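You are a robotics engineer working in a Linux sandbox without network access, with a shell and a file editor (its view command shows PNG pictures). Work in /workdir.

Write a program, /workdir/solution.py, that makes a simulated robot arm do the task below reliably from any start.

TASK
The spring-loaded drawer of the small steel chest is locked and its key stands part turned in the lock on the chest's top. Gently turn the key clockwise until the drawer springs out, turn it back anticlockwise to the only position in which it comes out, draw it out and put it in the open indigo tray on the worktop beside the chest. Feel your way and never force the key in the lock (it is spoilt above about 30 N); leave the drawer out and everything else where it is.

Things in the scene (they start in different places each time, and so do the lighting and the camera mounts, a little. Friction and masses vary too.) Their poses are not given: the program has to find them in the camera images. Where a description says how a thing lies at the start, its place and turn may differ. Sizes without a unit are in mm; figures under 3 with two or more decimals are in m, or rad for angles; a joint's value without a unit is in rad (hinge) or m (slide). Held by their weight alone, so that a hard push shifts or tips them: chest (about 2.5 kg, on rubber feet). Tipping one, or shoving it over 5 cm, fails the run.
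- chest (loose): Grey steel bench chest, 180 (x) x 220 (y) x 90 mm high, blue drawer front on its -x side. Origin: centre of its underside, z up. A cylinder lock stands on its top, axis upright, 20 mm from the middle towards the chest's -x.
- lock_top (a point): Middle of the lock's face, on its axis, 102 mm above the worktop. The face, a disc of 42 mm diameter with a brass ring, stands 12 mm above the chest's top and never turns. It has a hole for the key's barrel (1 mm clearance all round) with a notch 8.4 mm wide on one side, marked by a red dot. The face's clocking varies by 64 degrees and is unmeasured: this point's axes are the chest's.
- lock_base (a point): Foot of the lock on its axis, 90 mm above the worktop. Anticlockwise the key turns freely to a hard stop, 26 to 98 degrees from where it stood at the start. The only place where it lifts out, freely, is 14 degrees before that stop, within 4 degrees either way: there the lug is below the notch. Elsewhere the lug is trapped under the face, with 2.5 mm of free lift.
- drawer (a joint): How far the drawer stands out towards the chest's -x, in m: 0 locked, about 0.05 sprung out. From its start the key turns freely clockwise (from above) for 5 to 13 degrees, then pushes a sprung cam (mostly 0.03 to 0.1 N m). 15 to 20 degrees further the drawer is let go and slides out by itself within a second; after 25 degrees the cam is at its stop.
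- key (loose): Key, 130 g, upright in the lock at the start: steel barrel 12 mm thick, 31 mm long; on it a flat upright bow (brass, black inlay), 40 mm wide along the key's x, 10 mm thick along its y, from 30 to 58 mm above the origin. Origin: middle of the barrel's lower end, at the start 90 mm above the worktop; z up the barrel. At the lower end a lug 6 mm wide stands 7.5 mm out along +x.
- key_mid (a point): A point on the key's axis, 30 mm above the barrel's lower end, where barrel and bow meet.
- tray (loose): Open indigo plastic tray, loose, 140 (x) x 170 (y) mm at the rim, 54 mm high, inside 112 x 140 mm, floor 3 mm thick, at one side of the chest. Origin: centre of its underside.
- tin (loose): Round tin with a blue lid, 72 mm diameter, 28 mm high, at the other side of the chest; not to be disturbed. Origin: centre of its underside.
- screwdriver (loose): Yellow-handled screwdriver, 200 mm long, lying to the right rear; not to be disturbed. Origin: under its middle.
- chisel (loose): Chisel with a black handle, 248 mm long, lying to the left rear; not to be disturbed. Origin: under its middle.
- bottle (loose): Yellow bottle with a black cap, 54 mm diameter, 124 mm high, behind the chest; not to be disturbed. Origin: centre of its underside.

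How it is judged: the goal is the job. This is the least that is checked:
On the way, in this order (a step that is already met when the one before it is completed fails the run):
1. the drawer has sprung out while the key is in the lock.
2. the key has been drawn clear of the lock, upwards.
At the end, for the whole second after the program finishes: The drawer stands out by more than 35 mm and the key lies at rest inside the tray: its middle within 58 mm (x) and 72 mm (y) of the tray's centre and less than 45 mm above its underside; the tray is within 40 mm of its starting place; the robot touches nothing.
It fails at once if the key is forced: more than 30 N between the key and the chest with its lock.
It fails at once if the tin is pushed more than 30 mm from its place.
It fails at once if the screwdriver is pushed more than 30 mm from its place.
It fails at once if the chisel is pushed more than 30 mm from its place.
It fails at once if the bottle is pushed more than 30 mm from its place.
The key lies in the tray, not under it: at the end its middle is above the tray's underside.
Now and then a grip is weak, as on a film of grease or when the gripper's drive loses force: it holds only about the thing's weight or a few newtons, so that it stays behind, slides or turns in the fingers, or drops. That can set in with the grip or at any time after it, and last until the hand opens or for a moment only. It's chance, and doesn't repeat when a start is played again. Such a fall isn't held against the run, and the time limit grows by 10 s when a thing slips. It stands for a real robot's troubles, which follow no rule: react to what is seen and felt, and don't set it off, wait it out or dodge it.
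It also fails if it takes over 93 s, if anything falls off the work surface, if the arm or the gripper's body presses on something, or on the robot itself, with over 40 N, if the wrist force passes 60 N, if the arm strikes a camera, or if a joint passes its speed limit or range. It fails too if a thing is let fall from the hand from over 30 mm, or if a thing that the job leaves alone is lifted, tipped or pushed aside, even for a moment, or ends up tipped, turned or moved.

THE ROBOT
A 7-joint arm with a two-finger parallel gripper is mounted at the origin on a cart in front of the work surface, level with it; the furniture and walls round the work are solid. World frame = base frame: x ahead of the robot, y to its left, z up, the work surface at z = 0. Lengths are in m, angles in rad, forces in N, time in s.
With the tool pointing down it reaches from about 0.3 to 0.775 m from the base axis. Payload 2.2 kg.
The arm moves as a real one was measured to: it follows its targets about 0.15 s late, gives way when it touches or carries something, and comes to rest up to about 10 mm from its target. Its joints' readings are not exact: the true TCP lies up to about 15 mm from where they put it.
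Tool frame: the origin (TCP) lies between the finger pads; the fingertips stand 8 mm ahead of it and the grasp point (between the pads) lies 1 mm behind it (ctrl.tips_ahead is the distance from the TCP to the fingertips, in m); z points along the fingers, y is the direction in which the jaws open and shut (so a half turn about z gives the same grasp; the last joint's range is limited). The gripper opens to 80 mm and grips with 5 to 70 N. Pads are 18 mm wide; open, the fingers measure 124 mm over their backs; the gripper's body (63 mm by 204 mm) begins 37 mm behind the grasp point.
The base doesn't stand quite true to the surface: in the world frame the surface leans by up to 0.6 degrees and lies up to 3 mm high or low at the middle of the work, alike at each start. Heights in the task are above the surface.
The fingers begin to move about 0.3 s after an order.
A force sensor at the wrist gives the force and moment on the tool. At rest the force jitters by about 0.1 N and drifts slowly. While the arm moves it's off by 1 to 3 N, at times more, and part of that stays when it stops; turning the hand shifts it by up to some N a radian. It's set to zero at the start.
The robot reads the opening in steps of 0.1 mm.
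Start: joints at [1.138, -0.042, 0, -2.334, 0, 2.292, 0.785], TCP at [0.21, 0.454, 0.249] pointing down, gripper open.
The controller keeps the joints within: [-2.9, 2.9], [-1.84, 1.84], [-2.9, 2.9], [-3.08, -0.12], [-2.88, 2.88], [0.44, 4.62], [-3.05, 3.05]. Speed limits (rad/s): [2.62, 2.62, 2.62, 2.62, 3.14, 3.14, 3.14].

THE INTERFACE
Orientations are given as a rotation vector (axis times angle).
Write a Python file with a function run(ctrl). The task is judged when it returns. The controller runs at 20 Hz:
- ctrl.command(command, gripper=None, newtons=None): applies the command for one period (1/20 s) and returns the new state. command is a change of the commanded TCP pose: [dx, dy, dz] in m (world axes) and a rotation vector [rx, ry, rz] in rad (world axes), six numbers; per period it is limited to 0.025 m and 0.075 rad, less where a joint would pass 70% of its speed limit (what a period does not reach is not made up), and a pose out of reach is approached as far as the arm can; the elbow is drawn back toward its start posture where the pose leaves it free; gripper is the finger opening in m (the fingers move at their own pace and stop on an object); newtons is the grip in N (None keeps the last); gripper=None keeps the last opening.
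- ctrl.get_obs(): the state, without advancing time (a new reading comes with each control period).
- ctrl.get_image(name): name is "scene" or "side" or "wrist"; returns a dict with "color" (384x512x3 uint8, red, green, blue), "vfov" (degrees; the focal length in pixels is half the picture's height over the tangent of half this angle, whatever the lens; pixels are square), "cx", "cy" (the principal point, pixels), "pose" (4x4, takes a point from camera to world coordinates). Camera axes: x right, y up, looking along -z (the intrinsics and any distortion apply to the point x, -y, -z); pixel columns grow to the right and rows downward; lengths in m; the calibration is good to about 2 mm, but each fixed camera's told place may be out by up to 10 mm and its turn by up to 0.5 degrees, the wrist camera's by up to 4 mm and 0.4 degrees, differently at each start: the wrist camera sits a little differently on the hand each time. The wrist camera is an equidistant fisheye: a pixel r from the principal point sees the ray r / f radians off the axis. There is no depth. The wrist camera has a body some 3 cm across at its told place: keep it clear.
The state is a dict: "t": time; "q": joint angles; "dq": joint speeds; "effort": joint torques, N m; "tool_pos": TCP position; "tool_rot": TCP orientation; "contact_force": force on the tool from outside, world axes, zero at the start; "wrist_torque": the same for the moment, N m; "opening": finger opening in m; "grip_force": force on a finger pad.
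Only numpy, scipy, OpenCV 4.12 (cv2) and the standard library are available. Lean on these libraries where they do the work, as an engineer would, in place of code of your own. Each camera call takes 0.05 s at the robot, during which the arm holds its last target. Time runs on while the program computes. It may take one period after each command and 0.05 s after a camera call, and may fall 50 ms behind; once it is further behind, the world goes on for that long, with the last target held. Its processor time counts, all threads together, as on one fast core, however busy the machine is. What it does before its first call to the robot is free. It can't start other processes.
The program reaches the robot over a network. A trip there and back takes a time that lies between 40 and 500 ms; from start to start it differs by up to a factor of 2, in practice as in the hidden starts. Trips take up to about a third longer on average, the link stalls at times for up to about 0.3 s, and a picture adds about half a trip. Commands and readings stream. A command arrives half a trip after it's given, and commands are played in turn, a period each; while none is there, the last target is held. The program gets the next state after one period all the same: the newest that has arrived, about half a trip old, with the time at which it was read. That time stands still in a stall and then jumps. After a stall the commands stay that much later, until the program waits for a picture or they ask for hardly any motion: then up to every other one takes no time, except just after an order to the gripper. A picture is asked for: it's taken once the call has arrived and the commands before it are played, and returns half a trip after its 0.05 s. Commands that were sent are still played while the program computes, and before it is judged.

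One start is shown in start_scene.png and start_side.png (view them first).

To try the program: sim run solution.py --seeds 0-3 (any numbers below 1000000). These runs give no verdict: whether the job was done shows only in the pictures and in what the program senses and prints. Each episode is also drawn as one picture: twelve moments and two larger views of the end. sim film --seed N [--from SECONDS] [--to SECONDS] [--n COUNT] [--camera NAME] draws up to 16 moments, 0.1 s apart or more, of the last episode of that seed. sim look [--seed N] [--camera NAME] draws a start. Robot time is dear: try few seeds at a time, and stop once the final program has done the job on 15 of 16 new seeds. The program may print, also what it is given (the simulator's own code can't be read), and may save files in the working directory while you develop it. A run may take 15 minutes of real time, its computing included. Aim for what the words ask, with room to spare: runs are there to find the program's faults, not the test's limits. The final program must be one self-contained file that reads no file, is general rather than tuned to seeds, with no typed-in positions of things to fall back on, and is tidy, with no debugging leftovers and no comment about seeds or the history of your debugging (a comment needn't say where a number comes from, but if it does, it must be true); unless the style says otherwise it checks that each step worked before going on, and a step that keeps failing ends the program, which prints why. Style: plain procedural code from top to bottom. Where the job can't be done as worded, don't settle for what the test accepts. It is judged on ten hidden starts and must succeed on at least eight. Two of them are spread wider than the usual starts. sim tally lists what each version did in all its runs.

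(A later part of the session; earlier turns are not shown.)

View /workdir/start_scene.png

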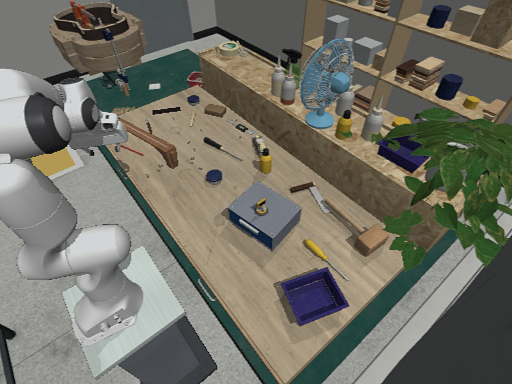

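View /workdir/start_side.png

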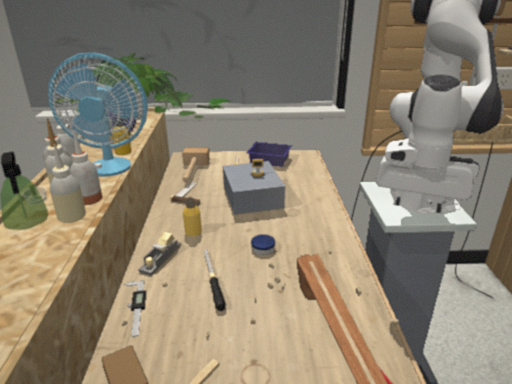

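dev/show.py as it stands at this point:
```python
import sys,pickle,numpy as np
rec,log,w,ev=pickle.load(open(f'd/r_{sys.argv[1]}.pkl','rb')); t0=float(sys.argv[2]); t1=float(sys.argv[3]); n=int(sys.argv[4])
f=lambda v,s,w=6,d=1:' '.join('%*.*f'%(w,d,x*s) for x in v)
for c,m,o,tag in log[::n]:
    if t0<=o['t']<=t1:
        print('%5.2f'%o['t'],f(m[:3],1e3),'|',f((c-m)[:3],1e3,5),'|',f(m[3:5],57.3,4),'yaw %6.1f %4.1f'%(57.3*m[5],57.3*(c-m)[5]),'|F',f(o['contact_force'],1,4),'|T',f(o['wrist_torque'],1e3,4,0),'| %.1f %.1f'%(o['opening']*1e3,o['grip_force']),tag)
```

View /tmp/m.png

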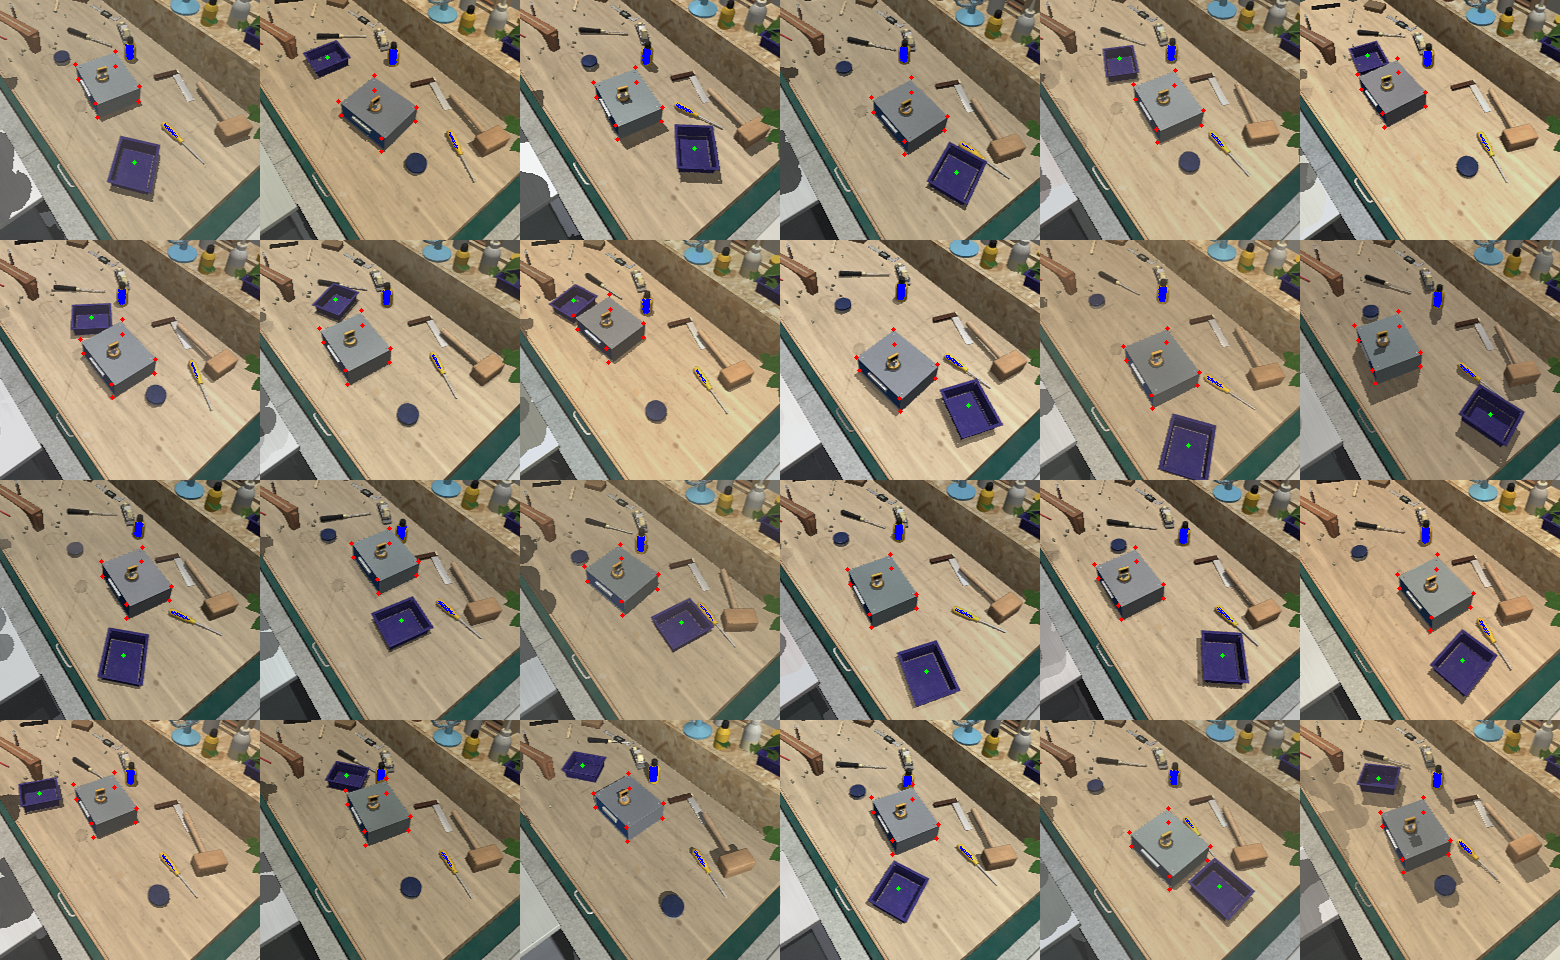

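```bash
cd /workdir; sim run dev/harness.py --seeds 1,4
```

```text
seed 1: ran (44.73 s, 0.38 s of it while the program computed)
  peaks (forces smoothed over 0.04 s; joint_speed as a share of its limit): {'wrist_N': 6.55, 'joint_speed': 0.32}
  printed:
       11.8 grip_upright_key -> True
       23.5 spring_drawer -> True
    the drawer is out
       30.3 lift_key -> out
    the key is out of the lock
       34.3 carry -> True
       40.7 lay_upright_key -> None
       43.3 find_loose_key -> [ 0.565   0.3167 -0.0003  0.9557]
    done: the key lies in the tray
      notch 33.8 start 6.3 chest 8.7 key [ 0.5414 -0.0605  0.0933  0.1102] tray [ 0.5634  0.3259 -0.0003  1.496 ] shift [0.0016 0.0016 0.0006] brass 0.41
      cw 43.7 maxTz 0.057 travel [0, 0, 0, 0, 0, 0, 0, 0, 0, 0, 0, 0, 46, 46]
      d/r_0.pkl
seed 4: ran (83.91 s, 0.72 s of it while the program computed)
  peaks (forces smoothed over 0.04 s; joint_speed as a share of its limit): {'wrist_N': 4.77, 'joint_speed': 0.34}
  printed:
       13.1 grip_upright_key -> True
       25.9 spring_drawer -> False
    the drawer is not out yet: taking a new grip
       28.5 let_go_and_look -> True
       32.8 grip_upright_key -> True
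       44.2 spring_drawer -> False
    the drawer is not out yet: taking a new grip
       46.8 let_go_and_look -> True
       51.1 grip_upright_key -> True
       62.0 spring_drawer -> False
    the drawer is not out yet: taking a new grip
       64.7 let_go_and_look -> True
       69.0 grip_upright_key -> True
       79.8 spring_drawer -> False
    the drawer is not out yet: taking a new grip
       82.4 let_go_and_look -> True
    stopped: the drawer does not spring out under a gentle turn
      notch 39.5 start -4.9 chest -10.6 key [ 0.5777 -0.0701  0.0905 -0.45  ] tray [ 0.5813  0.2332 -0.0039 -0.4434] shift [-0.0026  0.0002  0.    ] brass 0.43
      cw 47.2 maxTz 0.064 travel [0, 0, 0, 0, 0, 0, 0, 0, 0, 0, 0, 0, 0, 0, 0, 0, 0, 0, 0, 0, 0, 0, 0, 0, 0, 0, 0, 0, 0, 0, 0, 0, 0, 0, 0, 0, 0, 0, 0, 0, 0, 0, 0, 0, 0, 0, 0, 0, 0, 0, 0, 0, 0, 0, 0, 0, 0, 0, 0, 0]
      d/r_1.pkl
seed 1 drawn, picture: /workdir/pics/film_15_1.png
seed 4 drawn, picture: /workdir/pics/film_15_4.png
2 run
```

View /workdir/pics/film_15_1.png

View /workdir/pics/film_15_4.png

```bash
cd /workdir; python3 dev/show.py 0 9 42 5; echo; python3 dev/show.py 1 11 26 6
```

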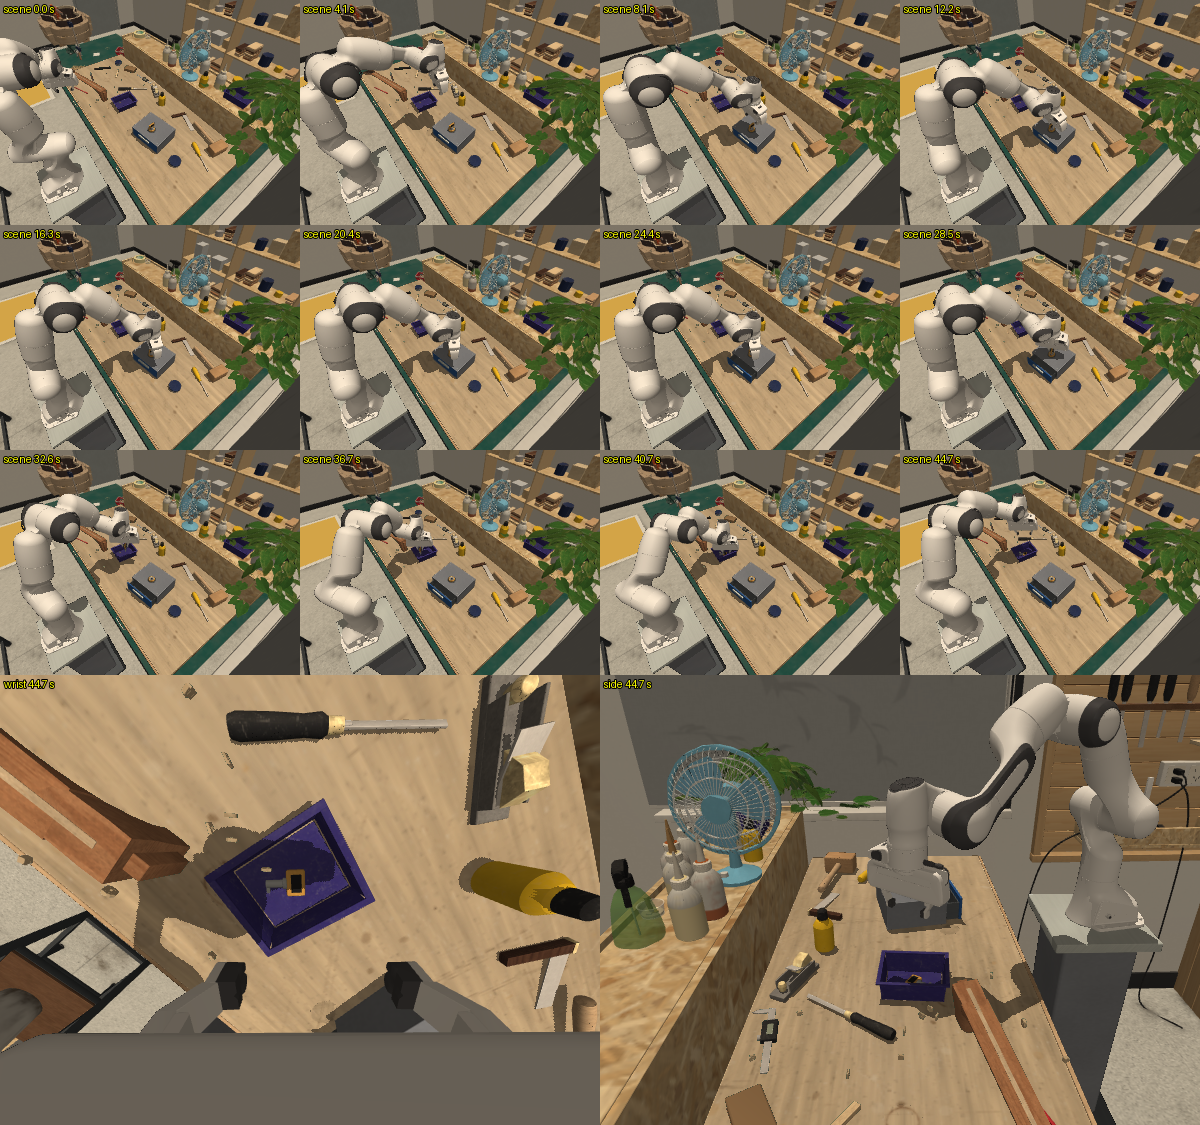

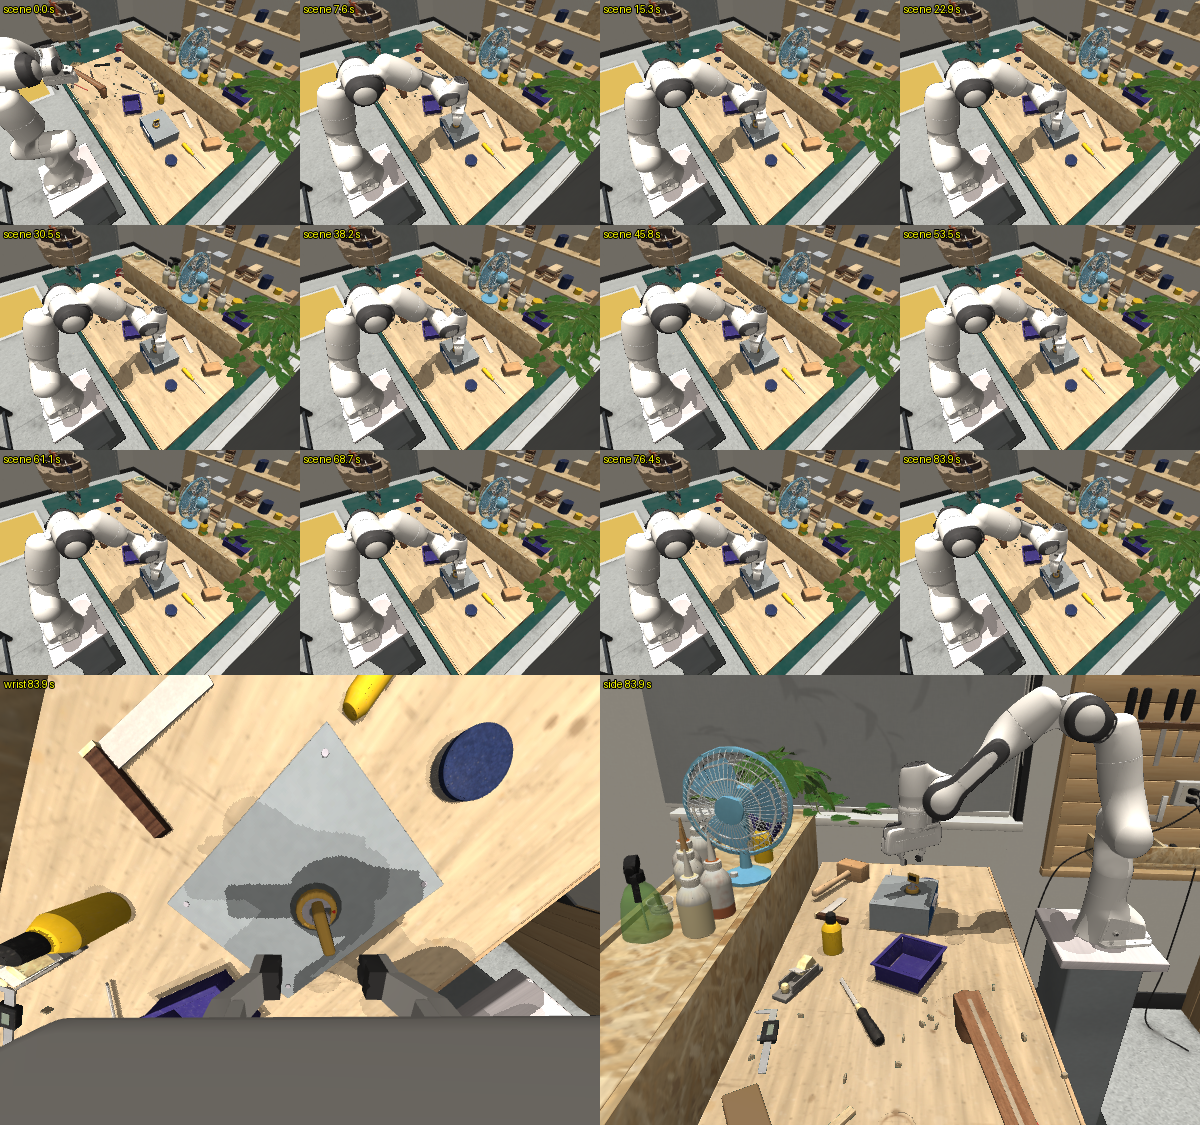

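```text
 9.16  538.5  -57.5  168.4 |   2.8  -3.1  -9.6 |  0.5  0.9 yaw    5.2  1.1 |F -0.6  0.0  0.6 |T  -14  -53    2 | 40.0 0.0 grip_upri/lower
 9.42  537.8  -57.5  159.5 |   3.5  -3.0  -9.4 |  0.4  1.0 yaw    5.2  1.1 |F -0.8  0.4 -0.3 |T  -28  -28   -2 | 40.0 0.0 grip_upri/lower
 9.67  538.2  -57.6  150.3 |   3.2  -2.9  -8.9 |  0.4  1.1 yaw    5.2  1.1 |F -0.2 -0.2  0.1 |T  -14  -34  -21 | 40.0 0.0 grip_upri/lower
 9.92  538.2  -57.7  141.8 |   3.2  -2.9  -5.7 |  0.4  1.1 yaw    5.2  1.1 |F -0.8  0.1 -0.1 |T  -20  -28   -6 | 40.0 0.0 grip_upri/trim
10.17  538.4  -57.7  137.0 |   3.6  -3.4  -0.5 |  0.4  1.0 yaw    5.2  1.4 |F -0.6  0.1  0.5 |T  -24  -12   -5 | 40.0 0.0 grip_upri/trim
10.42  539.6  -58.5  137.5 |   3.7  -4.0   0.1 |  0.3  0.7 yaw    5.4  1.7 |F -0.6  0.1 -0.1 |T  -27  -20    2 | 40.0 0.0 grip_upri/trim
10.66  541.0  -59.9  138.1 |   2.9  -3.3   0.3 |  0.1  0.3 yaw    5.9  1.6 |F -0.7  0.0  0.1 |T  -10  -15    3 | 40.0 0.0 grip_upri/trim
10.92  541.8  -60.4  138.4 |   2.2  -2.8   0.1 |  0.0  0.1 yaw    6.2  1.3 |F -0.3  0.1  0.0 |T   -6  -17    5 | 40.0 0.0 grip_upri
11.17  541.9  -60.4  138.4 |   2.1  -2.8   0.0 |  0.0  0.1 yaw    6.3  1.2 |F -0.2 -0.1 -0.0 |T   -1  -20   -7 | 40.0 0.0 grip_upri/set_finge
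11.42  541.9  -60.4  138.4 |   2.1  -2.8   0.1 |  0.0  0.1 yaw    6.3  1.2 |F -0.4  0.0 -0.1 |T   -3  -10    1 | 34.5 0.0 grip_upri/set_finge
11.66  541.9  -60.4  138.4 |   2.1  -2.8   0.0 |  0.0  0.1 yaw    6.3  1.2 |F -0.5 -0.1  0.1 |T  -10   23  -14 | 11.0 0.0 grip_upri/set_finge
12.06  541.9  -60.4  138.4 |   2.1  -2.8   0.1 |  0.0  0.0 yaw    6.4  0.1 |F -0.5  0.1  0.3 |T   -5    8   -6 | 9.9 12.0 spring_dr/turn_key
12.32  541.9  -60.6  138.5 |   2.1  -2.6   0.0 |  0.0  0.0 yaw    6.3 -2.3 |F -0.3  0.1 -0.1 |T   42  -19   13 | 9.9 12.0 spring_dr/turn_key
12.57  541.9  -60.8  138.4 |   2.1  -2.5   0.0 |  0.0  0.0 yaw    4.5 -3.0 |F -0.3  0.1  0.1 |T  -10  -34    1 | 9.9 12.0 spring_dr/turn_key
12.81  541.9  -60.7  138.5 |   2.1  -2.5   0.0 |  0.0  0.0 yaw    2.2 -3.2 |F -0.6  0.3 -0.3 |T   -6  -41   -6 | 9.9 12.0 spring_dr/turn_key
13.06  541.9  -60.7  138.5 |   2.1  -2.5   0.0 |  0.0  0.0 yaw   -0.3 -3.2 |F -0.7  0.1 -0.2 |T   -5  -36    1 | 9.9 12.0 spring_dr/turn_key
13.32  541.9  -60.8  138.5 |   2.1  -2.4   0.0 |  0.0  0.0 yaw   -2.8 -3.2 |F -0.2  0.6 -0.4 |T   -2  -37    5 | 9.9 12.0 spring_dr/turn_key
13.57  541.9  -60.7  138.5 |   2.1  -2.5   0.0 |  0.0  0.0 yaw   -5.3 -3.2 |F -0.5 -0.0 -0.0 |T    2  -40   -4 | 9.9 12.0 spring_dr/turn_key
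13.81  541.9  -60.8  138.5 |   2.1  -2.4   0.0 |  0.0  0.0 yaw   -7.7 -3.3 |F -0.3 -0.5 -0.9 |T  -70    2    4 | 9.9 12.0 spring_dr/turn_key
14.07  541.8  -61.4  138.5 |   2.1  -1.8   0.0 | -0.0  0.0 yaw  -10.3 -2.9 |F -0.9 -0.4 -0.4 |T  -56    7    4 | 9.9 12.0 spring_dr/turn_key
14.31  541.8  -61.6  138.4 |   2.1  -1.6   0.0 | -0.0  0.0 yaw  -12.3 -2.0 |F -1.8 -0.2  0.5 |T  -99  253   33 | 9.9 12.0 spring_dr/turn_key
14.70  541.8  -61.7  138.4 |   1.9  -1.5   0.1 | -0.0  0.0 yaw  -13.7 -1.4 |F -1.8 -0.2  0.9 |T -114  327   42 | 9.9 12.0 spring_dr/turn_key
14.96  541.7  -61.7  138.4 |   1.5  -1.5   0.1 | -0.0  0.0 yaw  -14.4 -1.5 |F -2.3 -0.4  1.2 |T -131  336   47 | 9.9 12.0 spring_dr/turn_key
15.36  541.7  -61.8  138.4 |   1.2  -1.6   0.1 | -0.0  0.0 yaw  -15.4 -1.5 |F -2.2 -0.5  1.7 |T -144  366   49 | 9.9 12.0 spring_dr/turn_key
15.61  541.7  -61.8  138.4 |   0.8  -1.6   0.1 | -0.0  0.1 yaw  -16.1 -1.7 |F -2.3 -0.4  2.1 |T -127  395   41 | 9.9 12.0 spring_dr/turn_key
16.01  541.7  -61.8  138.4 |   0.5  -1.7   0.2 | -0.0  0.1 yaw  -17.4 -1.1 |F -2.6 -0.6  2.9 |T -153  442   27 | 9.9 12.0 spring_dr/turn_key
16.26  541.6  -61.9  138.3 |   0.0  -1.7   0.4 | -0.0  0.1 yaw  -17.8 -1.6 |F -2.6 -0.3  3.3 |T -140  435   57 | 9.9 12.0 spring_dr/turn_key
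16.51  541.6  -61.8  138.3 |  -0.4  -1.8   0.8 | -0.0  0.1 yaw  -18.7 -1.5 |F -2.9 -0.6  3.3 |T -133  451   28 | 9.9 12.0 spring_dr/turn_key
16.90  541.6  -61.9  138.3 |  -0.9  -1.8   1.2 | -0.0  0.1 yaw  -19.6 -1.7 |F -2.5 -0.4  3.7 |T -142  464   42 | 9.9 12.0 spring_dr/turn_key
17.14  541.6  -61.9  138.3 |  -1.3  -1.9   1.6 | -0.0  0.1 yaw  -20.5 -1.6 |F -2.4 -0.3  3.2 |T -132  378   46 | 9.9 12.0 spring_dr/turn_key
17.54  541.5  -61.9  138.3 |  -1.5  -1.9   1.9 | -0.0  0.1 yaw  -21.5 -1.4 |F -1.9 -0.2  2.9 |T -164  282   46 | 9.9 12.0 spring_dr/turn_key
17.79  541.4  -62.0  138.4 |  -1.7  -1.9   2.0 | -0.0  0.1 yaw  -22.2 -1.6 |F -1.6 -0.3  2.4 |T -161  210   33 | 9.9 12.0 spring_dr/turn_key
18.18  541.3  -62.1  138.3 |  -1.7  -2.0   2.2 | -0.0  0.1 yaw  -23.3 -1.3 |F -1.5 -0.6  2.4 |T -187  170   28 | 9.9 12.0 spring_dr/turn_key
18.43  541.2  -62.1  138.3 |  -1.8  -2.0   2.3 | -0.0  0.1 yaw  -24.0 -1.7 |F -1.5 -0.6  2.3 |T -179  154   30 | 9.9 12.0 spring_dr/turn_key
18.82  541.0  -62.3  138.4 |  -1.7  -2.0   2.3 | -0.0  0.1 yaw  -25.2 -1.1 |F -1.3 -0.5  2.2 |T -154  140   23 | 9.9 12.0 spring_dr/turn_key
19.07  541.0  -62.3  138.3 |  -1.8  -2.0   2.4 | -0.0  0.1 yaw  -25.7 -1.7 |F -1.5 -0.6  2.0 |T -150  148   27 | 9.9 12.0 spring_dr/turn_key
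19.32  540.9  -62.4  138.4 |  -1.8  -2.0   2.4 | -0.0  0.1 yaw  -26.7 -1.5 |F -1.3 -0.6  2.0 |T -140  136   29 | 9.9 12.0 spring_dr/turn_key
19.72  540.8  -62.5  138.4 |  -1.8  -2.0   2.4 | -0.0  0.0 yaw  -27.6 -1.5 |F -1.5 -0.3  2.1 |T -120  121   31 | 9.9 12.0 spring_dr/turn_key
19.97  540.7  -62.5  138.4 |  -1.8  -2.0   2.4 | -0.0  0.0 yaw  -28.4 -1.5 |F -1.3 -0.1  2.1 |T -110  130   33 | 9.9 12.0 spring_dr/turn_key
20.37  540.7  -62.6  138.3 |  -1.8  -2.0   2.5 | -0.0  0.0 yaw  -29.4 -1.4 |F -1.3 -0.3  1.9 |T -106  118   29 | 9.9 12.0 spring_dr/turn_key
20.62  540.6  -62.6  138.3 |  -1.8  -2.0   2.5 | -0.0  0.0 yaw  -30.1 -1.6 |F -1.5 -0.5  1.8 |T -100  107   25 | 9.9 12.0 spring_dr/turn_key
21.02  540.5  -62.7  138.4 |  -1.8  -2.0   2.5 | -0.0  0.0 yaw  -31.4 -1.1 |F -1.3 -0.3  2.1 |T  -92  108   23 | 9.9 12.0 spring_dr/turn_key
21.27  540.5  -62.7  138.3 |  -1.8  -2.0   2.5 | -0.0  0.0 yaw  -31.9 -1.6 |F -1.0 -0.1  1.8 |T  -87  107   28 | 9.9 12.0 spring_dr/turn_key
21.52  540.5  -62.7  138.3 |  -1.8  -2.0   2.5 | -0.0  0.0 yaw  -32.7 -1.4 |F -1.5  0.1  2.0 |T  -95   92   24 | 9.9 12.0 spring_dr/turn_key
21.91  540.4  -62.7  138.3 |  -1.8  -1.9   2.5 | -0.0  0.0 yaw  -33.6 -1.7 |F -1.5 -0.2  2.0 |T  -89  101   37 | 9.9 12.0 spring_dr/turn_key
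22.17  540.4  -62.7  138.3 |  -1.8  -1.9   2.5 | -0.0  0.0 yaw  -34.5 -1.5 |F -1.0  0.2  2.0 |T  -82   86   34 | 9.9 12.0 spring_dr/turn_key
22.56  540.3  -62.7  138.3 |  -1.8  -1.9   2.5 | -0.0  0.0 yaw  -35.5 -1.4 |F -1.0 -0.1  2.2 |T  -73   79   33 | 9.9 12.0 spring_dr/turn_key
22.81  540.4  -62.8  138.3 |  -1.8  -1.9   2.6 | -0.0 -0.0 yaw  -36.2 -1.5 |F -1.0  0.7  2.1 |T   39   66   21 | 9.9 12.0 spring_dr/turn_key
23.20  540.3  -62.7  138.3 |  -1.8  -1.9   2.6 | -0.0 -0.0 yaw  -37.3 -0.8 |F -1.1  0.3  2.1 |T  -63   73   18 | 9.9 12.0 spring_dr
23.59  540.3  -62.8  138.3 |  -1.8  -1.8   2.6 | -0.0 -0.0 yaw  -37.5  1.3 |F -1.3  0.4  2.1 |T  -29   77   36 | 9.9 12.0 turn_key
23.84  540.3  -62.7  138.4 |  -1.8  -1.9   2.6 | -0.0 -0.0 yaw  -36.5  5.4 |F -1.1 -0.2  1.9 |T  -59   40   -8 | 9.9 12.0 turn_key
24.08  540.4  -62.7  138.3 |  -1.9  -1.9   2.6 |  0.0 -0.0 yaw  -32.4  6.3 |F -1.2  0.1  1.6 |T  -53   35   -8 | 9.9 12.0 turn_key
24.33  540.4  -62.6  138.3 |  -2.0  -2.0   2.6 |  0.1 -0.0 yaw  -27.5  6.4 |F -0.6 -0.9  1.7 |T  -47    4    3 | 9.9 12.0 turn_key
24.59  540.5  -62.6  138.3 |  -2.0  -2.0   2.7 |  0.1 -0.1 yaw  -22.4  6.2 |F -1.1 -0.2  1.2 |T  -34   -6    2 | 9.9 12.0 turn_key
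24.84  540.5  -62.5  138.3 |  -2.0  -2.1   2.7 |  0.1 -0.1 yaw  -17.4  6.2 |F -1.0  0.2  1.2 |T  -34   -1   -6 | 9.9 12.0 turn_key
25.08  540.5  -62.3  138.3 |  -2.0  -2.3   2.7 |  0.1 -0.1 yaw  -12.5  6.4 |F -0.2  0.3  1.9 |T  -14   11  -10 | 9.9 12.0 turn_key
25.33  540.5  -62.3  138.3 |  -2.0  -2.3   2.6 |  0.1 -0.1 yaw   -7.5  6.4 |F -0.8  0.3  1.4 |T    4   20  -10 | 9.9 12.0 turn_key
25.58  540.4  -62.2  138.3 |  -2.0  -2.4   2.7 |  0.1 -0.1 yaw   -2.5  6.4 |F -0.6  0.2  1.2 |T   21   38   -3 | 9.9 12.0 turn_key
25.84  540.4  -62.2  138.3 |  -1.9  -2.4   2.7 |  0.1 -0.1 yaw    2.6  6.2 |F -0.3  0.4  1.5 |T   23   44    4 | 9.9 12.0 turn_key
26.09  540.4  -62.1  138.3 |  -1.9  -2.5   2.7 |  0.1 -0.1 yaw    7.6  6.2 |F  0.4  0.1  1.1 |T   14   54   -9 | 9.9 12.0 turn_key
26.34  540.4  -62.1  138.3 |  -1.9  -2.5   2.6 |  0.1 -0.1 yaw   12.6  6.2 |F -0.2  0.4  0.8 |T   20   45   11 | 9.9 12.0 turn_key
26.58  540.3  -62.0  138.3 |  -1.9  -2.6   2.7 |  0.1 -0.1 yaw   17.5  6.4 |F -0.6  0.4  0.5 |T   30   49  -10 | 9.9 12.0 turn_key
26.83  540.3  -62.0  138.3 |  -1.8  -2.6   2.7 |  0.1 -0.1 yaw   22.5  6.4 |F -1.1  0.3  1.2 |T   30   48   -1 | 9.9 12.0 turn_key
27.08  540.3  -62.0  138.3 |  -1.8  -2.7   2.6 |  0.1 -0.1 yaw   27.5  6.4 |F -0.6  0.1  1.0 |T   27   62  -13 | 9.9 12.0 turn_key
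27.34  540.3  -61.9  138.3 |  -1.8  -2.7   2.7 |  0.1 -0.1 yaw   32.6  5.8 |F -0.2  0.2  0.6 |T   37   62    5 | 9.9 12.0 turn_key
27.59  540.2  -61.9  138.3 |  -1.8  -2.7   2.7 |  0.1 -0.1 yaw   37.0  3.9 |F -0.2  0.3  0.8 |T   44   66    3 | 9.9 12.0 turn_key
27.83  540.2  -61.9  138.3 |  -1.8  -2.7   2.7 |  0.1 -0.1 yaw   39.5  2.4 |F -0.2  0.4  1.1 |T   47   59   11 | 9.9 12.0 turn_key
28.09  540.2  -61.9  138.4 |  -1.8  -2.7   5.6 |  0.1 -0.1 yaw   40.6  1.3 |F -0.2  0.4  0.5 |T   56   57    3 | 9.9 12.0 lift_key
28.34  540.4  -61.9  138.8 |  -2.0  -2.7   8.2 |  0.1 -0.1 yaw   40.8  1.1 |F  0.3  0.3 -1.3 |T   59   -2   -1 | 9.9 12.0 lift_key
28.58  540.8  -62.0  141.0 |  -2.5  -2.4   9.0 |  0.0 -0.3 yaw   40.8  1.0 |F -1.0  1.0 -1.3 |T  309  256   -8 | 9.9 12.0 lift_key
28.84  540.9  -62.0  143.4 |  -2.8  -2.2   9.5 | -0.0 -0.5 yaw   40.9  1.0 |F -1.4  1.4 -1.2 |T  358  351   -1 | 9.9 12.0 lift_key
29.09  541.3  -61.4  146.4 |  -3.6  -2.4   9.6 | -0.1 -0.8 yaw   41.0  0.9 |F -1.3  1.2 -1.6 |T  341  368    3 | 9.9 12.0 lift_key
29.34  541.8  -60.8  149.1 |  -4.5  -2.6   9.8 | -0.1 -1.1 yaw   41.1  0.8 |F -1.6  1.2 -1.5 |T  325  344  -12 | 9.9 12.0 lift_key
29.58  542.5  -62.3  152.8 |  -5.3  -1.0  11.0 | -0.3 -1.3 yaw   41.0  0.8 |F  0.4 -0.3 -1.2 |T  -29   30  -13 | 9.9 12.0 lift_key
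29.84  541.8  -62.5  157.9 |  -4.6  -0.9  13.4 | -0.4 -1.2 yaw   41.1  0.8 |F  0.3 -0.3 -1.0 |T  -15   33    3 | 9.9 12.0 lift_key
30.09  540.7  -62.7  166.2 |  -3.6  -0.7  12.6 | -0.5 -1.1 yaw   41.1  0.7 |F -0.1  0.3 -1.2 |T   -6   23  -12 | 9.9 12.0 lift_key
30.34  540.6  -63.0  173.7 |  -3.5  -0.3  12.6 | -0.6 -0.8 yaw   41.2  0.7 |F  0.3 -0.2 -1.3 |T   -7   32    6 | 9.9 12.0 lift_key
30.59  540.6  -63.3  180.1 |  -3.4   4.9   6.0 | -0.6 -0.6 yaw   41.2  0.8 |F  0.3 -0.3 -0.8 |T  -18    7   -7 | 9.8 30.0 lay_uprig/carry/move
30.83  540.8  -57.1  180.4 |  -3.5  17.6   5.2 | -0.6 -0.5 yaw   41.9  0.7 |F -0.5 -1.3 -1.1 |T  -47    7  -11 | 9.8 30.0 lay_uprig/carry/move
31.08  542.2  -36.7  180.3 |  -4.7  27.6   4.5 | -0.6 -0.5 yaw   43.6  0.0 |F  1.0 -0.6 -1.4 |T  -51   19    8 | 9.8 30.0 lay_uprig/carry/move
31.33  542.7   -2.8  179.7 |  -5.0  33.1   4.0 | -0.4 -0.4 yaw   44.8  0.1 |F -0.5 -0.0 -1.0 |T  -37   15   -6 | 9.8 30.0 lay_uprig/carry/move
31.59  541.1   40.4  179.8 |  -3.1  35.3   2.7 | -0.1 -0.4 yaw   46.1  0.3 |F  0.9  0.0 -2.3 |T  -28   -3   -4 | 9.8 30.0 lay_uprig/carry/move
31.84  536.1   87.1  180.5 |   2.2  37.5   0.6 |  0.3 -0.5 yaw   47.5  0.5 |F  0.1 -0.5 -0.8 |T  -29   26   -4 | 9.8 30.0 lay_uprig/carry/move
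32.09  533.8  136.5  182.2 |   4.8  37.8  -2.4 |  0.8 -0.8 yaw   48.9  0.7 |F -0.5  0.2 -2.0 |T  -49   27   -2 | 9.8 30.0 lay_uprig/carry/move
32.34  533.6  186.3  180.1 |   5.3  35.8  -1.7 |  1.3 -0.9 yaw   50.4  0.8 |F -0.7 -0.2  0.0 |T  -55   18    7 | 9.8 30.0 lay_uprig/carry/move
32.59  533.6  232.9  179.0 |   5.6  32.6  -1.8 |  1.5 -0.8 yaw   51.9  0.7 |F  0.6 -0.1 -1.9 |T  -48   12   -6 | 9.8 30.0 lay_uprig/carry/move
32.84  533.6  274.2  177.8 |   5.8  27.3  -1.6 |  1.6 -0.7 yaw   53.2  0.5 |F -0.0  0.2 -0.1 |T  -57    9   -6 | 9.8 30.0 lay_uprig/carry/move
33.09  533.8  308.4  176.6 |   5.7  19.3  -1.1 |  1.7 -0.6 yaw   54.3  0.2 |F -0.8 -1.2 -1.3 |T  -42    3    1 | 9.8 30.0 lay_uprig/carry/move
33.33  534.2  332.0  175.6 |   5.4   9.2  -0.4 |  1.8 -0.4 yaw   55.1 -0.1 |F  0.1 -0.1 -0.3 |T  -31    5   -2 | 9.8 30.0 lay_uprig/carry/move
33.58  535.8  342.6  174.6 |   3.9  -0.2   0.6 |  1.6 -0.3 yaw   55.5 -0.5 |F -0.5  0.5 -0.9 |T  -21    1    1 | 9.8 30.0 lay_uprig/carry/trim
33.84  537.4  342.0  174.2 |   3.1   0.4   1.1 |  1.3 -0.4 yaw   55.5 -0.6 |F  0.0  0.1 -1.0 |T  -63   -1   -4 | 9.8 30.0 lay_uprig/carry/trim
34.09  538.0  341.7  175.1 |   3.5   1.1   0.6 |  0.8 -0.3 yaw   55.5 -0.8 |F -0.3 -0.3 -1.0 |T  -33   -7   -2 | 9.8 30.0 lay_uprig/carry/trim
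34.34  539.0  342.1  175.3 |   3.1   0.9  -0.1 |  0.2 -0.2 yaw   55.3 -0.8 |F -0.3 -0.4 -1.0 |T  -27   -8   -8 | 9.8 30.0 lay_uprig/move
34.58  539.7  342.0  173.8 |   2.4   1.1 -11.5 | -0.1 -0.1 yaw   55.3 -0.7 |F -0.2 -0.3 -0.1 |T  -17  -17   -1 | 9.8 30.0 lay_uprig/move
34.84  536.6  339.5  159.1 |   5.4   3.5 -21.1 | -1.0  0.9 yaw   55.3 -0.7 |F -0.7 -1.1 -1.0 |T   31  -40    3 | 9.8 30.0 lay_uprig/move
35.08  535.3  338.5  134.1 |   6.8   4.5 -23.2 | -1.4  1.6 yaw   55.3 -0.7 |F  0.7 -1.0 -1.0 |T   40  -63  -11 | 9.8 30.0 lay_uprig/move
35.34  535.2  338.5  105.9 |   6.9   4.6 -15.8 | -1.4  1.6 yaw   55.3 -0.7 |F  0.2  0.1 -1.3 |T   31  -53   -3 | 9.8 30.0 lay_uprig/move
35.58  535.6  338.6   87.8 |   6.4   4.4  -4.1 | -1.4  1.5 yaw   55.3 -0.7 |F -0.3 -0.2 -1.0 |T   35  -57   -6 | 9.8 30.0 lay_uprig/lower
35.83  537.0  339.3   83.8 |   5.0   3.8  -1.1 | -1.5  1.3 yaw   55.3 -0.8 |F -0.1  0.4 -0.9 |T   48  -71    2 | 9.8 30.0 lay_uprig/lower
36.09  537.5  339.3   83.6 |   4.4   3.7  -5.9 | -1.6  1.2 yaw   55.3 -0.8 |F -0.2 -0.1 -1.0 |T   45  -47   -6 | 9.8 30.0 lay_uprig/lower
36.34  536.8  338.7   78.3 |   4.8   4.3  -5.5 | -1.8  1.3 yaw   55.4 -0.9 |F  0.1 -0.2 -1.2 |T   45  -56   -4 | 9.8 30.0 lay_uprig/lower
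36.59  536.6  338.5   73.1 |   5.1   4.6  -5.4 | -1.8  1.3 yaw   55.3 -0.8 |F -0.7 -0.3 -1.1 |T   44  -52  -19 | 9.8 30.0 lay_uprig/lower
36.84  536.3  338.5   68.4 |   5.5   4.8  -5.7 | -1.7  1.3 yaw   55.2 -0.7 |F -0.2 -0.2 -1.5 |T   41  -54    1 | 9.8 30.0 lay_uprig/lower
37.08  536.3  338.7   63.6 |   5.6   4.7  -5.9 | -1.6  1.3 yaw   55.1 -0.5 |F -0.2 -0.1 -0.6 |T   35  -62    8 | 9.8 30.0 lay_uprig/lower
37.34  536.4  338.9   58.5 |   5.6   4.6  -5.8 | -1.6  1.4 yaw   55.0 -0.3 |F  0.2  0.5 -1.0 |T   36  -59   -8 | 9.8 30.0 lay_uprig/lower
37.59  536.9  339.3   55.2 |   5.2   4.3  -7.4 | -1.5  1.3 yaw   54.9 -0.1 |F -0.0  0.3  1.0 |T   -2    4    0 | 9.8 30.0 lay_uprig/lower
37.84  536.9  339.3   54.9 |   5.1   4.2  -4.2 | -1.5  1.3 yaw   54.9 -0.0 |F -1.1 -0.9  6.6 |T -212  297    8 | 9.8 30.0 lay_uprig/set_finge
38.08  537.2  339.5   55.1 |   4.8   4.0  -4.4 | -1.5  1.3 yaw   54.8  0.0 |F -0.4 -0.2  1.7 |T  -36   48    2 | 9.8 30.0 lay_uprig/set_finge
38.34  536.9  339.4   53.9 |   5.1   4.1  -3.1 | -1.5  1.3 yaw   54.7  0.1 |F  0.1 -0.2  0.2 |T   28  -33  -16 | 24.7 0.0 lay_uprig/set_finge
38.59  537.2  339.6   53.6 |   4.8   4.0  -2.9 | -1.5  1.3 yaw   54.7  0.1 |F  0.3 -0.2  0.2 |T   27  -46   -3 | 30.0 0.0 lay_uprig/set_finge
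38.84  537.2  339.6   53.7 |   6.1   2.9  -3.6 | -1.5  1.3 yaw   54.7  0.2 |F  0.0 -0.2  0.2 |T   28  -32    2 | 30.0 0.0 lay_uprig/move
39.09  538.7  338.0   53.1 |   9.2   1.0  -5.5 | -1.6  1.2 yaw   54.5  0.4 |F -0.3  0.5  0.5 |T   33  -44    8 | 30.0 0.0 lay_uprig/move
39.33  543.2  334.2   50.6 |  11.5  -0.6  -6.6 | -1.7  1.0 yaw   54.4  0.6 |F -0.7  1.0  0.1 |T   37  -43   -2 | 30.0 0.0 lay_uprig/move
39.59  550.2  330.7   50.3 |  12.2  -2.9 -10.3 | -1.6  0.6 yaw   54.4  0.5 |F -0.4  0.8  4.5 |T  105  169   -6 | 30.0 2.2 lay_uprig/move
39.83  558.4  322.8   47.4 |  11.3  -0.7 -11.2 | -1.5  0.5 yaw   54.4  0.6 |F -0.6  0.2  0.7 |T   -7  -19    2 | 30.0 0.0 lay_uprig/move
40.09  564.7  317.4   37.5 |  10.7   0.3  -4.3 | -1.4  0.5 yaw   54.5  0.5 |F -0.8 -0.2 -0.7 |T   24   -9    7 | 30.0 0.0 lay_uprig/move
40.34  570.5  313.8   36.4 |   7.6   1.8  -4.6 | -1.2  0.4 yaw   54.6  0.5 |F  0.2 -0.1  0.5 |T   12  -25   -7 | 30.0 0.0 lay_uprig/move
40.59  572.5  312.5   34.8 |   5.7   3.1  -3.1 | -1.2  0.4 yaw   54.6  0.5 |F -0.0 -0.2 -0.0 |T   19  -38   10 | 30.0 0.0 lay_uprig
40.84  572.8  312.6   34.9 |   5.4   2.9   0.5 | -1.2  0.4 yaw   54.6  0.4 |F -0.0  0.1  0.2 |T   12  -24    8 | 30.0 0.0 move
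41.09  575.4  314.1   37.3 |   2.8   1.5  17.9 | -1.0  0.1 yaw   54.6  0.4 |F  0.2  0.2  0.2 |T   11   13    3 | 30.0 0.0 move
41.33  582.9  318.2   53.0 |  -4.8  -2.6  33.1 | -0.3 -1.2 yaw   54.6  0.4 |F  0.3  0.1  0.6 |T    2   -1   -0 | 30.0 0.0 move
41.58  587.1  320.1   87.5 |  -8.9  -4.6  34.1 | -0.1 -1.6 yaw   54.6  0.5 |F -0.1 -1.2  0.7 |T   -8   21    3 | 30.0 0.0 move
41.84  587.2  319.8  125.4 |  -9.0  -4.2  29.8 | -0.2 -1.5 yaw   54.5  0.5 |F  0.0 -0.2 -0.1 |T   -6   40    4 | 30.0 0.0 move

11.03  572.7  -65.8  133.4 |   3.9  -2.6  -0.5 |  0.5  1.0 yaw   -4.3 -0.4 |F  0.0  0.7  0.1 |T   -6  -35   -8 | 40.0 0.0 grip_upri/trim
11.33  574.3  -66.0  134.1 |   4.1  -3.7   0.2 |  0.4  0.6 yaw   -4.3 -0.8 |F -0.2  0.4 -0.2 |T  -15  -29   -3 | 40.0 0.0 grip_upri/trim
11.63  576.0  -66.4  134.8 |   3.1  -4.4   0.3 |  0.3  0.1 yaw   -4.6 -0.8 |F -0.0  0.4 -0.3 |T    7  -32   -1 | 40.0 0.0 grip_upri/trim
11.93  576.5  -67.4  135.1 |   2.5  -4.1   0.5 |  0.3 -0.1 yaw   -5.0 -0.5 |F -0.1  0.5  0.2 |T   -5  -15   13 | 40.0 0.0 grip_upri/trim
12.23  576.5  -67.8  135.1 |   2.4  -3.7   0.6 |  0.2 -0.1 yaw   -5.1 -0.4 |F  0.1  0.7 -0.1 |T    3  -22   -5 | 40.0 0.0 grip_upri
12.53  576.6  -67.8  135.1 |   2.4  -3.7   0.6 |  0.2 -0.1 yaw   -5.1 -0.4 |F  0.1  0.5  0.1 |T   -2  -29   -3 | 40.0 0.0 grip_upri/set_finge
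12.83  576.5  -67.8  135.1 |   2.4  -3.7   0.6 |  0.2 -0.1 yaw   -5.1 -0.4 |F  0.3  0.5 -0.1 |T   -6   -7   -8 | 21.0 0.0 grip_upri/set_finge
13.28  576.6  -68.0  135.1 |   2.4  -3.5   0.6 |  0.2 -0.1 yaw   -5.1 -0.9 |F  0.0  0.8 -0.3 |T   15  -39  -14 | 9.9 12.0 spring_dr/turn_key
13.58  576.5  -68.1  135.1 |   2.4  -3.4   0.6 |  0.2 -0.1 yaw   -6.2 -2.8 |F -0.1  1.0 -0.6 |T   24  -37    2 | 9.9 12.0 spring_dr/turn_key
13.88  576.5  -68.7  135.1 |   2.5  -2.8   0.6 |  0.2 -0.1 yaw   -9.0 -3.0 |F  0.1  0.8 -0.8 |T   31  -27    6 | 9.9 12.0 spring_dr/turn_key
14.18  576.4  -69.3  135.1 |   2.6  -2.2   0.6 |  0.1 -0.1 yaw  -11.9 -3.0 |F  0.1  0.5 -0.6 |T   13  -25    1 | 9.9 12.0 spring_dr/turn_key
14.48  576.4  -69.5  135.1 |   2.6  -2.1   0.5 | -0.0 -0.0 yaw  -14.9 -3.1 |F  0.2  0.3 -0.3 |T   13  -18  -10 | 9.9 12.0 spring_dr/turn_key
14.78  576.4  -69.6  135.2 |   2.6  -1.9   0.5 | -0.1 -0.0 yaw  -17.8 -3.1 |F  0.0  0.3 -1.2 |T    6  -18   -0 | 9.9 12.0 spring_dr/turn_key
15.08  576.4  -69.8  135.2 |   2.6  -1.7   0.5 | -0.2 -0.0 yaw  -20.8 -3.1 |F -0.1  0.5 -1.4 |T   13  -23  -11 | 9.9 12.0 spring_dr/turn_key
15.38  576.3  -70.0  135.2 |   2.6  -1.6   0.5 | -0.3 -0.0 yaw  -23.4 -2.0 |F  0.5  0.7 -1.1 |T   18  -24   -7 | 9.9 12.0 spring_dr/turn_key
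15.83  576.3  -70.0  135.2 |   2.6  -1.5   0.5 | -0.3 -0.0 yaw  -25.0 -1.4 |F -0.2  0.7 -1.1 |T   27  -18   -9 | 9.9 12.0 spring_dr/turn_key
16.13  576.3  -70.0  135.2 |   2.6  -1.5   0.5 | -0.3 -0.0 yaw  -25.9 -1.4 |F  0.0  0.6 -1.2 |T   17  -22   -6 | 9.9 12.0 spring_dr/turn_key
16.57  576.3  -70.0  135.2 |   2.7  -1.5   0.5 | -0.3 -0.0 yaw  -26.9 -1.6 |F  0.1  0.1 -1.3 |T   19  -27   -6 | 9.9 12.0 spring_dr/turn_key
16.88  576.3  -70.1  135.2 |   2.7  -1.5   0.5 | -0.3 -0.0 yaw  -27.9 -1.5 |F -0.1  0.7 -1.2 |T   -5   -4    1 | 9.9 12.0 spring_dr/turn_key
17.32  576.3  -70.2  135.2 |   2.7  -1.4   0.5 | -0.3 -0.0 yaw  -28.9 -1.7 |F -0.4  0.4 -0.6 |T  -91   71    8 | 9.9 12.0 spring_dr/turn_key
17.62  576.3  -70.4  135.2 |   2.7  -1.3   0.5 | -0.3 -0.0 yaw  -29.9 -1.6 |F -0.2 -0.1 -1.0 |T -133   86   12 | 10.0 12.0 spring_dr/turn_key
18.07  576.3  -70.6  135.2 |   2.6  -1.2   0.5 | -0.3 -0.0 yaw  -30.9 -1.7 |F -0.3 -0.0 -0.9 |T -170  110   16 | 10.0 12.0 spring_dr/turn_key
18.37  576.2  -70.8  135.2 |   2.5  -1.1   0.5 | -0.3 -0.0 yaw  -31.9 -1.6 |F -0.5 -0.5 -1.3 |T -185  129   14 | 10.0 12.0 spring_dr/turn_key
18.81  576.2  -70.9  135.2 |   2.4  -1.1   0.5 | -0.3 -0.0 yaw  -32.9 -1.8 |F -1.0 -0.4 -0.7 |T -178  239   31 | 10.0 12.0 spring_dr/turn_key
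19.11  576.1  -71.1  135.1 |   2.1  -1.1   0.5 | -0.3 -0.0 yaw  -33.9 -1.7 |F -1.4 -0.2 -0.0 |T -165  362   30 | 10.0 12.0 spring_dr/turn_key
19.56  576.1  -71.2  135.1 |   1.6  -1.1   0.6 | -0.3 -0.0 yaw  -34.8 -1.9 |F -1.6 -0.1  1.0 |T -127  425   26 | 10.0 12.0 spring_dr/turn_key
19.86  576.1  -71.3  135.1 |   1.1  -1.1   0.6 | -0.3  0.0 yaw  -35.9 -1.8 |F -2.0  0.1  1.8 |T -108  480   43 | 10.0 12.0 spring_dr/turn_key
20.30  576.0  -71.4  135.1 |   0.5  -1.0   0.7 | -0.3  0.0 yaw  -36.9 -2.0 |F -2.1  0.3  2.6 |T  -50  524   49 | 10.0 12.0 spring_dr/turn_key
20.60  576.0  -71.5  135.0 |  -0.1  -0.9   1.0 | -0.3  0.0 yaw  -37.9 -1.9 |F -2.2  0.5  3.4 |T   16  571   38 | 10.0 12.0 spring_dr/turn_key
21.05  575.9  -71.6  135.0 |  -0.9  -0.8   1.6 | -0.3  0.0 yaw  -38.9 -2.1 |F -2.5  0.7  3.7 |T   25  637   49 | 10.0 12.0 spring_dr/turn_key
21.35  575.7  -71.7  135.0 |  -1.5  -0.7   2.1 | -0.3  0.0 yaw  -39.9 -1.9 |F -1.9  0.9  3.4 |T   71  502   36 | 10.0 12.0 spring_dr/turn_key
21.80  575.5  -71.9  135.0 |  -1.7  -0.5   2.5 | -0.3  0.0 yaw  -40.9 -2.1 |F -1.7  1.1  3.1 |T   80  377   28 | 9.9 12.0 spring_dr/turn_key
22.10  575.3  -72.0  135.0 |  -1.9  -0.4   2.7 | -0.3  0.0 yaw  -41.9 -2.0 |F -1.1  1.0  2.6 |T   82  286   28 | 9.9 12.0 spring_dr/turn_key
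22.54  575.1  -72.1  135.0 |  -2.0  -0.3   2.8 | -0.2  0.0 yaw  -42.9 -2.1 |F -0.7  1.3  2.1 |T   81  228   40 | 9.9 12.0 spring_dr/turn_key
22.84  575.0  -72.2  135.0 |  -2.1  -0.2   2.8 | -0.2  0.0 yaw  -43.9 -2.0 |F -0.6  1.1  2.1 |T   75  176   40 | 9.9 12.0 spring_dr/turn_key
23.29  574.9  -72.2  135.0 |  -2.2  -0.1   2.8 | -0.2  0.0 yaw  -45.0 -2.2 |F -0.5  1.2  2.1 |T   79  148   28 | 9.9 12.0 spring_dr/turn_key
23.59  574.8  -72.3  135.0 |  -2.2  -0.1   2.9 | -0.1  0.0 yaw  -46.1 -1.9 |F -0.4  0.9  1.9 |T   65  127   30 | 9.9 12.0 spring_dr/turn_key
24.03  574.7  -72.3  135.0 |  -2.2  -0.1   2.9 | -0.1  0.0 yaw  -47.1 -2.1 |F -0.4  1.1  2.0 |T   82  109   26 | 9.9 12.0 spring_dr/turn_key
24.48  574.6  -72.3  135.0 |  -2.2  -0.0   2.9 | -0.1  0.1 yaw  -48.5 -1.6 |F -0.1  1.0  1.7 |T   83   95   26 | 9.9 12.0 spring_dr/turn_key
24.77  574.5  -72.3  135.0 |  -2.2   0.0   2.9 | -0.1  0.1 yaw  -49.2 -2.2 |F -0.1  1.1  2.0 |T   85  109   19 | 9.9 12.0 spring_dr/turn_key
25.23  574.4  -72.4  135.0 |  -2.1   0.0   2.9 | -0.0  0.1 yaw  -50.6 -1.6 |F -0.1  1.0  1.7 |T   89   98   23 | 9.9 12.0 spring_dr/turn_key
25.52  574.3  -72.4  135.0 |  -2.1   0.1   2.9 | -0.0  0.1 yaw  -51.3 -2.1 |F -0.4  0.6  1.8 |T   76   97   31 | 9.9 12.0 spring_dr/turn_key
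25.97  574.2  -72.4  135.0 |  -2.0   0.1   2.9 | -0.0  0.1 yaw  -52.6 -1.3 |F -0.0  1.0  1.8 |T   96   99   20 | 9.9 12.0 let_go_an/set_finge
```

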